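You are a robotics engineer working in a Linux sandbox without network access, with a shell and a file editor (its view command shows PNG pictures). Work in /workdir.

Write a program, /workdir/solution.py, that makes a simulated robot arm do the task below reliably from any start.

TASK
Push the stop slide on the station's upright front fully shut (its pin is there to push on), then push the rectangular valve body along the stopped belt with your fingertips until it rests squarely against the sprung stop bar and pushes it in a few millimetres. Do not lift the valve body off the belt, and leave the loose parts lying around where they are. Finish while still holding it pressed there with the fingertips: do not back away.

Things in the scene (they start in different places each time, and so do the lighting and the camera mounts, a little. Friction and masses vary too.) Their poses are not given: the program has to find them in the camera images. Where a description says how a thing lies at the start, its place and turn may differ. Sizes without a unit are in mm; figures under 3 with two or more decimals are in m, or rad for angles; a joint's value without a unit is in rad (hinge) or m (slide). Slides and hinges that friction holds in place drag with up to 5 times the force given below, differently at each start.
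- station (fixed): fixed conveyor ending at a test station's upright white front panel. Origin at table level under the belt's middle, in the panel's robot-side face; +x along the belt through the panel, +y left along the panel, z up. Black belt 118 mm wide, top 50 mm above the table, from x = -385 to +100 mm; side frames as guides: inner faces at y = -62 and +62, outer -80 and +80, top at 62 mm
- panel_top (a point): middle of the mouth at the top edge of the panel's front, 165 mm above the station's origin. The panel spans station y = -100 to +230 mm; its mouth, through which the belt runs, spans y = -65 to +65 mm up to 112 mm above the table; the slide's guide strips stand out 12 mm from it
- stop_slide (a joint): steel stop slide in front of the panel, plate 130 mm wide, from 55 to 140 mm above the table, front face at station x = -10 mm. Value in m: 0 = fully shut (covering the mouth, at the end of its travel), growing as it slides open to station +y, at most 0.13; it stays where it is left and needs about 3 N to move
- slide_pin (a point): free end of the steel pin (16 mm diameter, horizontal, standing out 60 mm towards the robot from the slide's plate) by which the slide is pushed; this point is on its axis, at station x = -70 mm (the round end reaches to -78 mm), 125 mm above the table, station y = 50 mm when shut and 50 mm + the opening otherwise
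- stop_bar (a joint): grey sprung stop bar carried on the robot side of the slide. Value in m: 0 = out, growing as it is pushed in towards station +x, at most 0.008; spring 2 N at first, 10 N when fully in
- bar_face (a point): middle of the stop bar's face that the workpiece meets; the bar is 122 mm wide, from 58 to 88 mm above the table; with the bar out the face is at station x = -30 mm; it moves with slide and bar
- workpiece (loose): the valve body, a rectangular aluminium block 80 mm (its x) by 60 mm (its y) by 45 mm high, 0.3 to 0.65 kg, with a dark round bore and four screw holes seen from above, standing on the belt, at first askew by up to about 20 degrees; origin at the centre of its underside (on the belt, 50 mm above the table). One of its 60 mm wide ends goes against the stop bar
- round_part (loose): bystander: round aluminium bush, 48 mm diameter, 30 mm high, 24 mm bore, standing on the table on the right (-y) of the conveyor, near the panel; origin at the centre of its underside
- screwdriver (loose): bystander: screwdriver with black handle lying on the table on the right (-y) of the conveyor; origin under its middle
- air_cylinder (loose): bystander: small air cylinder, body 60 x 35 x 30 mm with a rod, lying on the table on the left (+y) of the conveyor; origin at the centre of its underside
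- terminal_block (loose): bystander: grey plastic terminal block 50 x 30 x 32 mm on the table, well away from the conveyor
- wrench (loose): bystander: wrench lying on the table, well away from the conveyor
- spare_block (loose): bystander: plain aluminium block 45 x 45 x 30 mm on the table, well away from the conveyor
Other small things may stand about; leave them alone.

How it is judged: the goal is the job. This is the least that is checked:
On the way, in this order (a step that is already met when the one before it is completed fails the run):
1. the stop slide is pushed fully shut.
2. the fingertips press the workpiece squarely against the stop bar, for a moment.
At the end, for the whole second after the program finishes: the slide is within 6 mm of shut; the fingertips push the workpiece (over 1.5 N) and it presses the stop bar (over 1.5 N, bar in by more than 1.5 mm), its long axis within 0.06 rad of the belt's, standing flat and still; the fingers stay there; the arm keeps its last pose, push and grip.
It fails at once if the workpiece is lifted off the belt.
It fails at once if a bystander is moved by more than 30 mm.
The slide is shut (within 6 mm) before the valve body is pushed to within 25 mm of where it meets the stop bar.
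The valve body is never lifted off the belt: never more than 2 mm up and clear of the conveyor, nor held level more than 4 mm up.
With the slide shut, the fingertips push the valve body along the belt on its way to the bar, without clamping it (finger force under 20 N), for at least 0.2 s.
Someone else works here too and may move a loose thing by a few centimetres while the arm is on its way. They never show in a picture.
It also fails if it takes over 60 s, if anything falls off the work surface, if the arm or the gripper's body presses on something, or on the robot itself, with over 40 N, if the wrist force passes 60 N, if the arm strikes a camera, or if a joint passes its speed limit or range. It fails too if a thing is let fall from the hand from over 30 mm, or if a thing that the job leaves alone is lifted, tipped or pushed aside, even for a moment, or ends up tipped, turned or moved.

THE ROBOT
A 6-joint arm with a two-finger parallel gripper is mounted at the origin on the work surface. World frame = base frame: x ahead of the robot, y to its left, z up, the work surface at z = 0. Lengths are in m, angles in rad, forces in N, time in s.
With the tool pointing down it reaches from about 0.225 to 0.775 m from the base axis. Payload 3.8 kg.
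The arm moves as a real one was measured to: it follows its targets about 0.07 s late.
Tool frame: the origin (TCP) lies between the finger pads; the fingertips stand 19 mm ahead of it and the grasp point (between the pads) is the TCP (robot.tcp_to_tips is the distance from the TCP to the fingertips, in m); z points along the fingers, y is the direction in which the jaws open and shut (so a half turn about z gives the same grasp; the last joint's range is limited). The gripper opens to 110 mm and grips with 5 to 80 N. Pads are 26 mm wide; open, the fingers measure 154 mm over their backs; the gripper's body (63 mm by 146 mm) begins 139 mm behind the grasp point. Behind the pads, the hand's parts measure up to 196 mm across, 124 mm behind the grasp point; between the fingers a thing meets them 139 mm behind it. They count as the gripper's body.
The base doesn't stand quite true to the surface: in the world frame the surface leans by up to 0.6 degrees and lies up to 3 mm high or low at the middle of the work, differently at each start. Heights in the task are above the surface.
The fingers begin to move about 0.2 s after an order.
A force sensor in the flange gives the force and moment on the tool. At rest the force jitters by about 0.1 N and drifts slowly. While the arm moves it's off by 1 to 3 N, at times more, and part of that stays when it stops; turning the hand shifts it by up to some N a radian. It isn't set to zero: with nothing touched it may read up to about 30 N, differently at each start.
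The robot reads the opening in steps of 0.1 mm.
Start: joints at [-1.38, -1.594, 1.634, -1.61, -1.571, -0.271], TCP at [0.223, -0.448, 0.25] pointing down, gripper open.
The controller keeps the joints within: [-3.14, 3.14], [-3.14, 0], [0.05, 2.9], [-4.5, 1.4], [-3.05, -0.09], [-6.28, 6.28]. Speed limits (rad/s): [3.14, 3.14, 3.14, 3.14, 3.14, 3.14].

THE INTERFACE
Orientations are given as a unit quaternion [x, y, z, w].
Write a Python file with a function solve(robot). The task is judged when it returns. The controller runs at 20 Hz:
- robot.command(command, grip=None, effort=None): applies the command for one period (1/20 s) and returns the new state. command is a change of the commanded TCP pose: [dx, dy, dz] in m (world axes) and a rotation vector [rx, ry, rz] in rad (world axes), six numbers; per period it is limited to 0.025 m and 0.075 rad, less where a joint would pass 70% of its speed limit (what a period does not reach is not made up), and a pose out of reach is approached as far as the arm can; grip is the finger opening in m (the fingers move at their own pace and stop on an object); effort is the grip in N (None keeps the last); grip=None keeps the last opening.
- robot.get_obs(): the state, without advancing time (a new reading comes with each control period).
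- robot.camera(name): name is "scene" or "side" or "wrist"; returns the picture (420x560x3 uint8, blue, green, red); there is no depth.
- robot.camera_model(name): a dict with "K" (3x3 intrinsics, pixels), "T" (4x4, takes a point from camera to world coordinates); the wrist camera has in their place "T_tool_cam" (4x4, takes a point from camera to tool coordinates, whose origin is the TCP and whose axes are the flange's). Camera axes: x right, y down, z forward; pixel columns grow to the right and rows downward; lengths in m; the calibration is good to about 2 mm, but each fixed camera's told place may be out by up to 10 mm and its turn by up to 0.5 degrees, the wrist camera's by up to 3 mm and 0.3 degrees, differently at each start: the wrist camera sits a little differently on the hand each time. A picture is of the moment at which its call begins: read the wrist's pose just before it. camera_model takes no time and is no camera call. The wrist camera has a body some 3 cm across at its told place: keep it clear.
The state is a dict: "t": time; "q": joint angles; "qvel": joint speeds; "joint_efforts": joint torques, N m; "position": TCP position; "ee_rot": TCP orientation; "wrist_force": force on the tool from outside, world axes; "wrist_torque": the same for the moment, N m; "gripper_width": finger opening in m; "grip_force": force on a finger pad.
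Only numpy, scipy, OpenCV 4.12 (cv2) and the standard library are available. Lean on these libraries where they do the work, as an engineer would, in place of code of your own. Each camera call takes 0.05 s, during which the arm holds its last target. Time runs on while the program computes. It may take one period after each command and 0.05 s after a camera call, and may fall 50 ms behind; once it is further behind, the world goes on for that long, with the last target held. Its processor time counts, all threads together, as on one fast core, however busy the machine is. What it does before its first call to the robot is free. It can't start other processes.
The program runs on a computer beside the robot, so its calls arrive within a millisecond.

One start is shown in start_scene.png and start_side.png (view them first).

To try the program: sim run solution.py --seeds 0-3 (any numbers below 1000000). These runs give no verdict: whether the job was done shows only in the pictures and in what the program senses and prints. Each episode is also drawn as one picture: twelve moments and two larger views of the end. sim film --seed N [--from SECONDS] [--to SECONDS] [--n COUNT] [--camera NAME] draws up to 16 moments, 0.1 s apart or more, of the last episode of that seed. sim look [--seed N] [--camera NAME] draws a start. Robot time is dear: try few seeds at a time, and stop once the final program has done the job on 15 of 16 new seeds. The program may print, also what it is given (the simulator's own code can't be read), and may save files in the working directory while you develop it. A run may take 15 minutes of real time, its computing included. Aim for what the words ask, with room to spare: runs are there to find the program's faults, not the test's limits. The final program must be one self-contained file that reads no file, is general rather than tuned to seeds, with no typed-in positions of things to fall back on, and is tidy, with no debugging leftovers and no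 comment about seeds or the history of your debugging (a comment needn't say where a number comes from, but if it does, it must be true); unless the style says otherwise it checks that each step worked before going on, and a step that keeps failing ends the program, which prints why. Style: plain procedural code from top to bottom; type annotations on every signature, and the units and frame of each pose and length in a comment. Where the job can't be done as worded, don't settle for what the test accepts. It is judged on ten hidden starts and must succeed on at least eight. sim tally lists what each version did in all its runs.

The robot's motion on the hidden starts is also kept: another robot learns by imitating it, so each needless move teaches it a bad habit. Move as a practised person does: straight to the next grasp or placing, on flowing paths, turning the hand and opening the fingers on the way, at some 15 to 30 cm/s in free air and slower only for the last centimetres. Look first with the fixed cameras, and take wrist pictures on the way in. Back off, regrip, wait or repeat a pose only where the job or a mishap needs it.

View /workdir/start_scene.png

View /workdir/start_side.png

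```bash
cd /workdir; ls -la; sim --help; sim run --help; sim look --help; sim film --help; python3 -V; nproc
```

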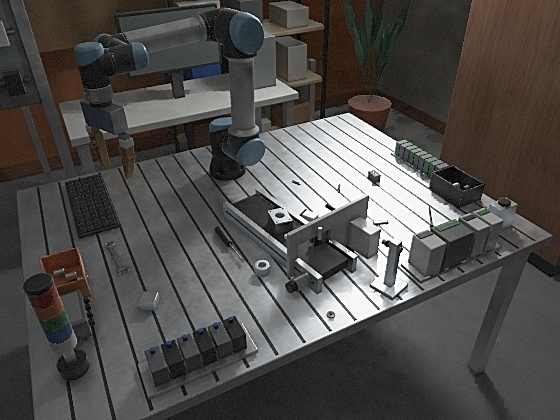

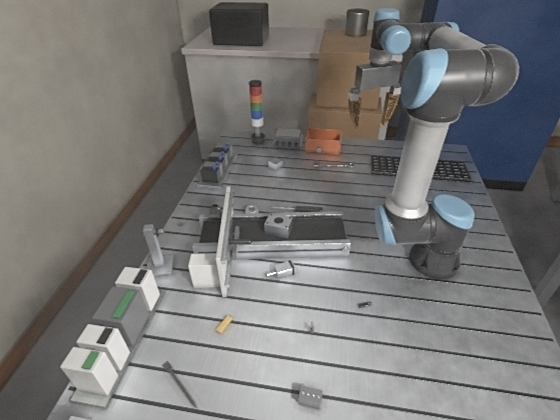

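```text
total 708
drwxr-xr-x  3 agent agent   4096 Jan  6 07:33 .
drwxr-xr-x 23 root  root    4096 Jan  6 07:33 ..
drwxr-xr-x  2 agent agent   4096 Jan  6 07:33 pics
-rw-r--r--  1 agent agent 397531 Jan  1  1970 start_scene.png
-rw-r--r--  1 agent agent 310327 Jan  1  1970 start_side.png
usage: sim [-h] {run,look,film,tally} ...

positional arguments:
  {run,look,film,tally}

options:
  -h, --help            show this help message and exit
usage: sim run [-h] [--seeds SEEDS] [--film] program

positional arguments:
  program

options:
  -h, --help     show this help message and exit
  --seeds SEEDS
  --film
usage: sim look [-h] [--seed SEED] [--camera CAMERA]

options:
  -h, --help       show this help message and exit
  --seed SEED
  --camera CAMERA
usage: sim film [-h] [--seed SEED] [--from START] [--to STOP] [--n N]
                [--camera CAMERA]

options:
  -h, --help       show this help message and exit
  --seed SEED
  --from START
  --to STOP
  --n N
  --camera CAMERA
Python 3.13.15
4
```

```bash
cd /workdir; for s in 0 1 2 3; do for c in scene side; do sim look --seed $s --camera $c; done; done; sim look --seed 0 --camera wrist; ls -la pics; python3 -c "import cv2,scipy,numpy;print(cv2.__version__,scipy.__version__,numpy.__version__)"; python3 -c "import matplotlib"
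```

```text
picture: /workdir/pics/look_1.png
picture: /workdir/pics/look_2.png
picture: /workdir/pics/look_3.png
picture: /workdir/pics/look_4.png
picture: /workdir/pics/look_5.png
picture: /workdir/pics/look_6.png
picture: /workdir/pics/look_7.png
picture: /workdir/pics/look_8.png
picture: /workdir/pics/look_9.png
total 3124
drwxr-xr-x 2 agent agent   4096 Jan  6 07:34 .
drwxr-xr-x 3 agent agent   4096 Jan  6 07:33 ..
-rw-r--r-- 1 agent agent 388067 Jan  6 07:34 look_1.png
-rw-r--r-- 1 agent agent 318755 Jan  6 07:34 look_2.png
-rw-r--r-- 1 agent agent 389152 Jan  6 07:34 look_3.png
-rw-r--r-- 1 agent agent 310066 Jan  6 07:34 look_4.png
-rw-r--r-- 1 agent agent 396396 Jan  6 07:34 look_5.png
-rw-r--r-- 1 agent agent 321880 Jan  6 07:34 look_6.png
-rw-r--r-- 1 agent agent 395190 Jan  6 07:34 look_7.png
-rw-r--r-- 1 agent agent 314372 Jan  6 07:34 look_8.png
-rw-r--r-- 1 agent agent 341876 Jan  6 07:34 look_9.png
4.12.0 1.16.1 2.3.5
Traceback (most recent call last):
  File "<string>", line 1, in <module>
    import matplotlib
ModuleNotFoundError: No module named 'matplotlib'
```

```bash
cd /workdir; python3 -c "
import cv2,numpy as np
I=[cv2.imread(f'pics/look_{i}.png') for i in range(1,10)]
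print([i.shape for i in I])
cv2.imwrite('m.png',np.vstack([np.hstack(I[0:8:2][:2]+I[1:8:2][:1]),np.hstack(I[0:8:2][2:]+I[1:8:2][1:2]),np.hstack(I[1:8:2][2:]+I[8:])]))
"
```

View /workdir/m.png

```text
[(420, 560, 3), (420, 560, 3), (420, 560, 3), (420, 560, 3), (420, 560, 3), (420, 560, 3), (420, 560, 3), (420, 560, 3), (420, 560, 3)]
```

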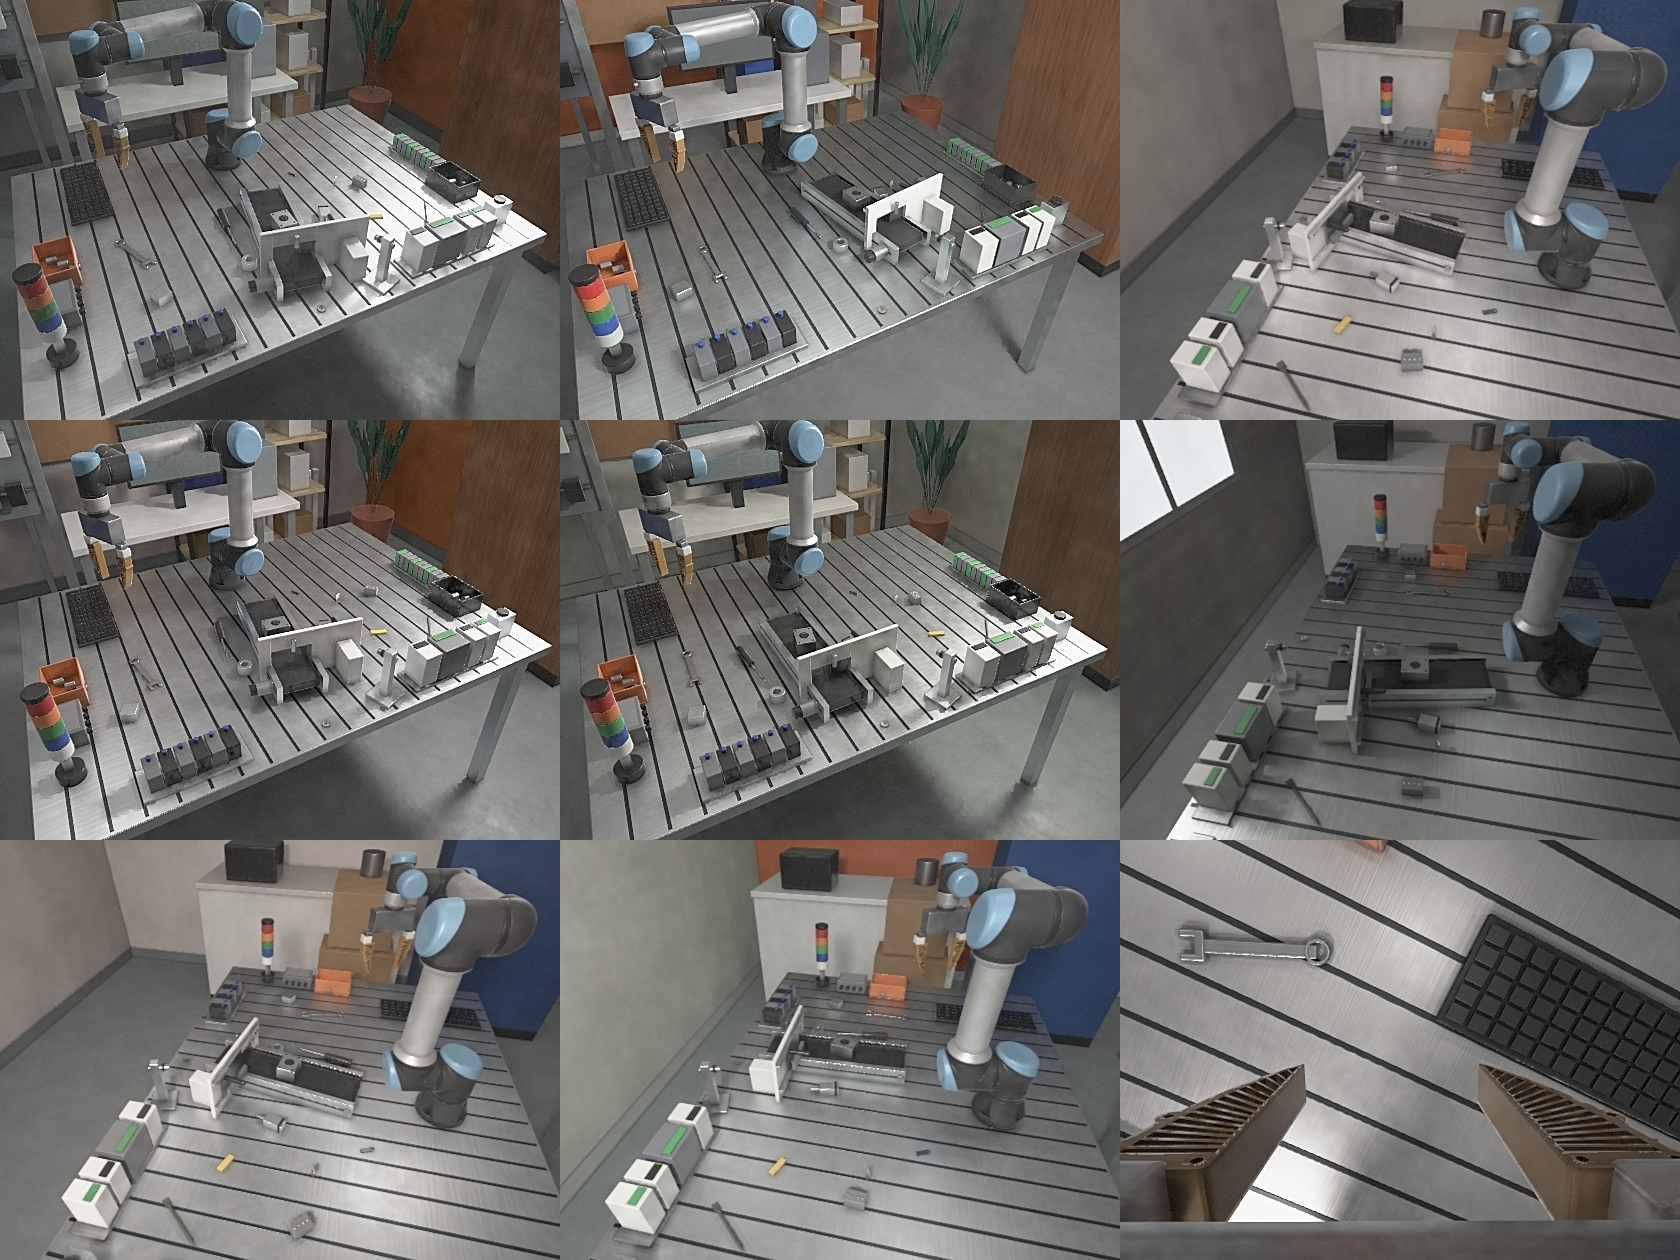

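```bash
cd /workdir; mkdir -p data; cat > probe.py <<'E'
import numpy as np, pickle, time, os
def solve(robot):
    np.set_printoptions(precision=4,suppress=True)
    o=robot.get_obs(); print(o, robot.tcp_to_tips)
    print([a for a in dir(robot) if not a.startswith('_')])
    d={}
    for c in ['scene','side','wrist']:
        m=robot.camera_model(c); print(c,m); d[c]=(robot.camera(c),m)
    d['obs']=o
    n=len([f for f in os.listdir('data') if f.startswith('p')])
    pickle.dump(d,open(f'data/p{n}.pkl','wb'))
E
sim run probe.py --seeds 0; ls data
```

```text
seed 0: ran (1.45 s)
  peaks (forces smoothed over 0.04 s; joint_speed as a share of its limit): {'wrist_N': 0.04, 'joint_speed': 0.0}
  printed:
    {'t': 0.0, 'q': array([-1.3803, -1.5943,  1.6338, -1.6103, -1.5708, -0.2714]), 'qvel': array([ 0.0012, -0.001 , -0.0035,  0.0002, -0.0026,  0.0001]), 'joint_efforts': array([ -0.074 , -23.138 , -24.5798,  -2.8751,  -0.0128,   0.0167]), 'position': array([ 0.2228, -0.4476,  0.2501]), 'ee_rot': array([ 0.5265,  0.8502,  0.    , -0.    ]), 'wrist_force': array([  9.8488,  18.8431, -31.5567]), 'wrist_torque': array([ 0.6963, -0.6383, -0.1624]), 'grip_force': 0.0, 'gripper_width': 0.11045999999999999} 0.019
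    ['PlanningError', 'camera', 'camera_model', 'command', 'get_obs', 'tcp_to_tips']
    scene {'K': array([[455.6798,   0.    , 278.602 ],
           [  0.    , 455.6798, 207.6165],
           [  0.    ,   0.    ,   1.    ]]), 'T': array([[ 0.4536,  0.5215, -0.7228,  1.5791],
           [ 0.8912, -0.256 ,  0.3745, -0.5521],
           [ 0.0103, -0.814 , -0.5808,  0.9739],
           [ 0.    ,  0.    ,  0.    ,  1.    ]])}
    side {'K': array([[364.5231,   0.    , 273.882 ],
           [  0.    , 364.5231, 210.7523],
           [  0.    ,   0.    ,   1.    ]]), 'T': array([[-0.9773, -0.1481,  0.1515,  0.3614],
           [-0.2112,  0.6223, -0.7537,  0.8433],
           [ 0.0173, -0.7686, -0.6395,  0.8456],
           [ 0.    ,  0.    ,  0.    ,  1.    ]])}
    wrist {'K': array([[359.5454,   0.    , 274.7096],
           [  0.    , 359.5454, 206.2797],
           [  0.    ,   0.    ,   1.    ]]), 'T_tool_cam': array([[-0.002 ,  0.9778,  0.2097, -0.0699],
           [-1.    , -0.002 , -0.0002, -0.003 ],
           [ 0.0002, -0.2097,  0.9778, -0.2031],
           [ 0.    ,  0.    ,  0.    ,  1.    ]])}
1 run
p0.pkl
```

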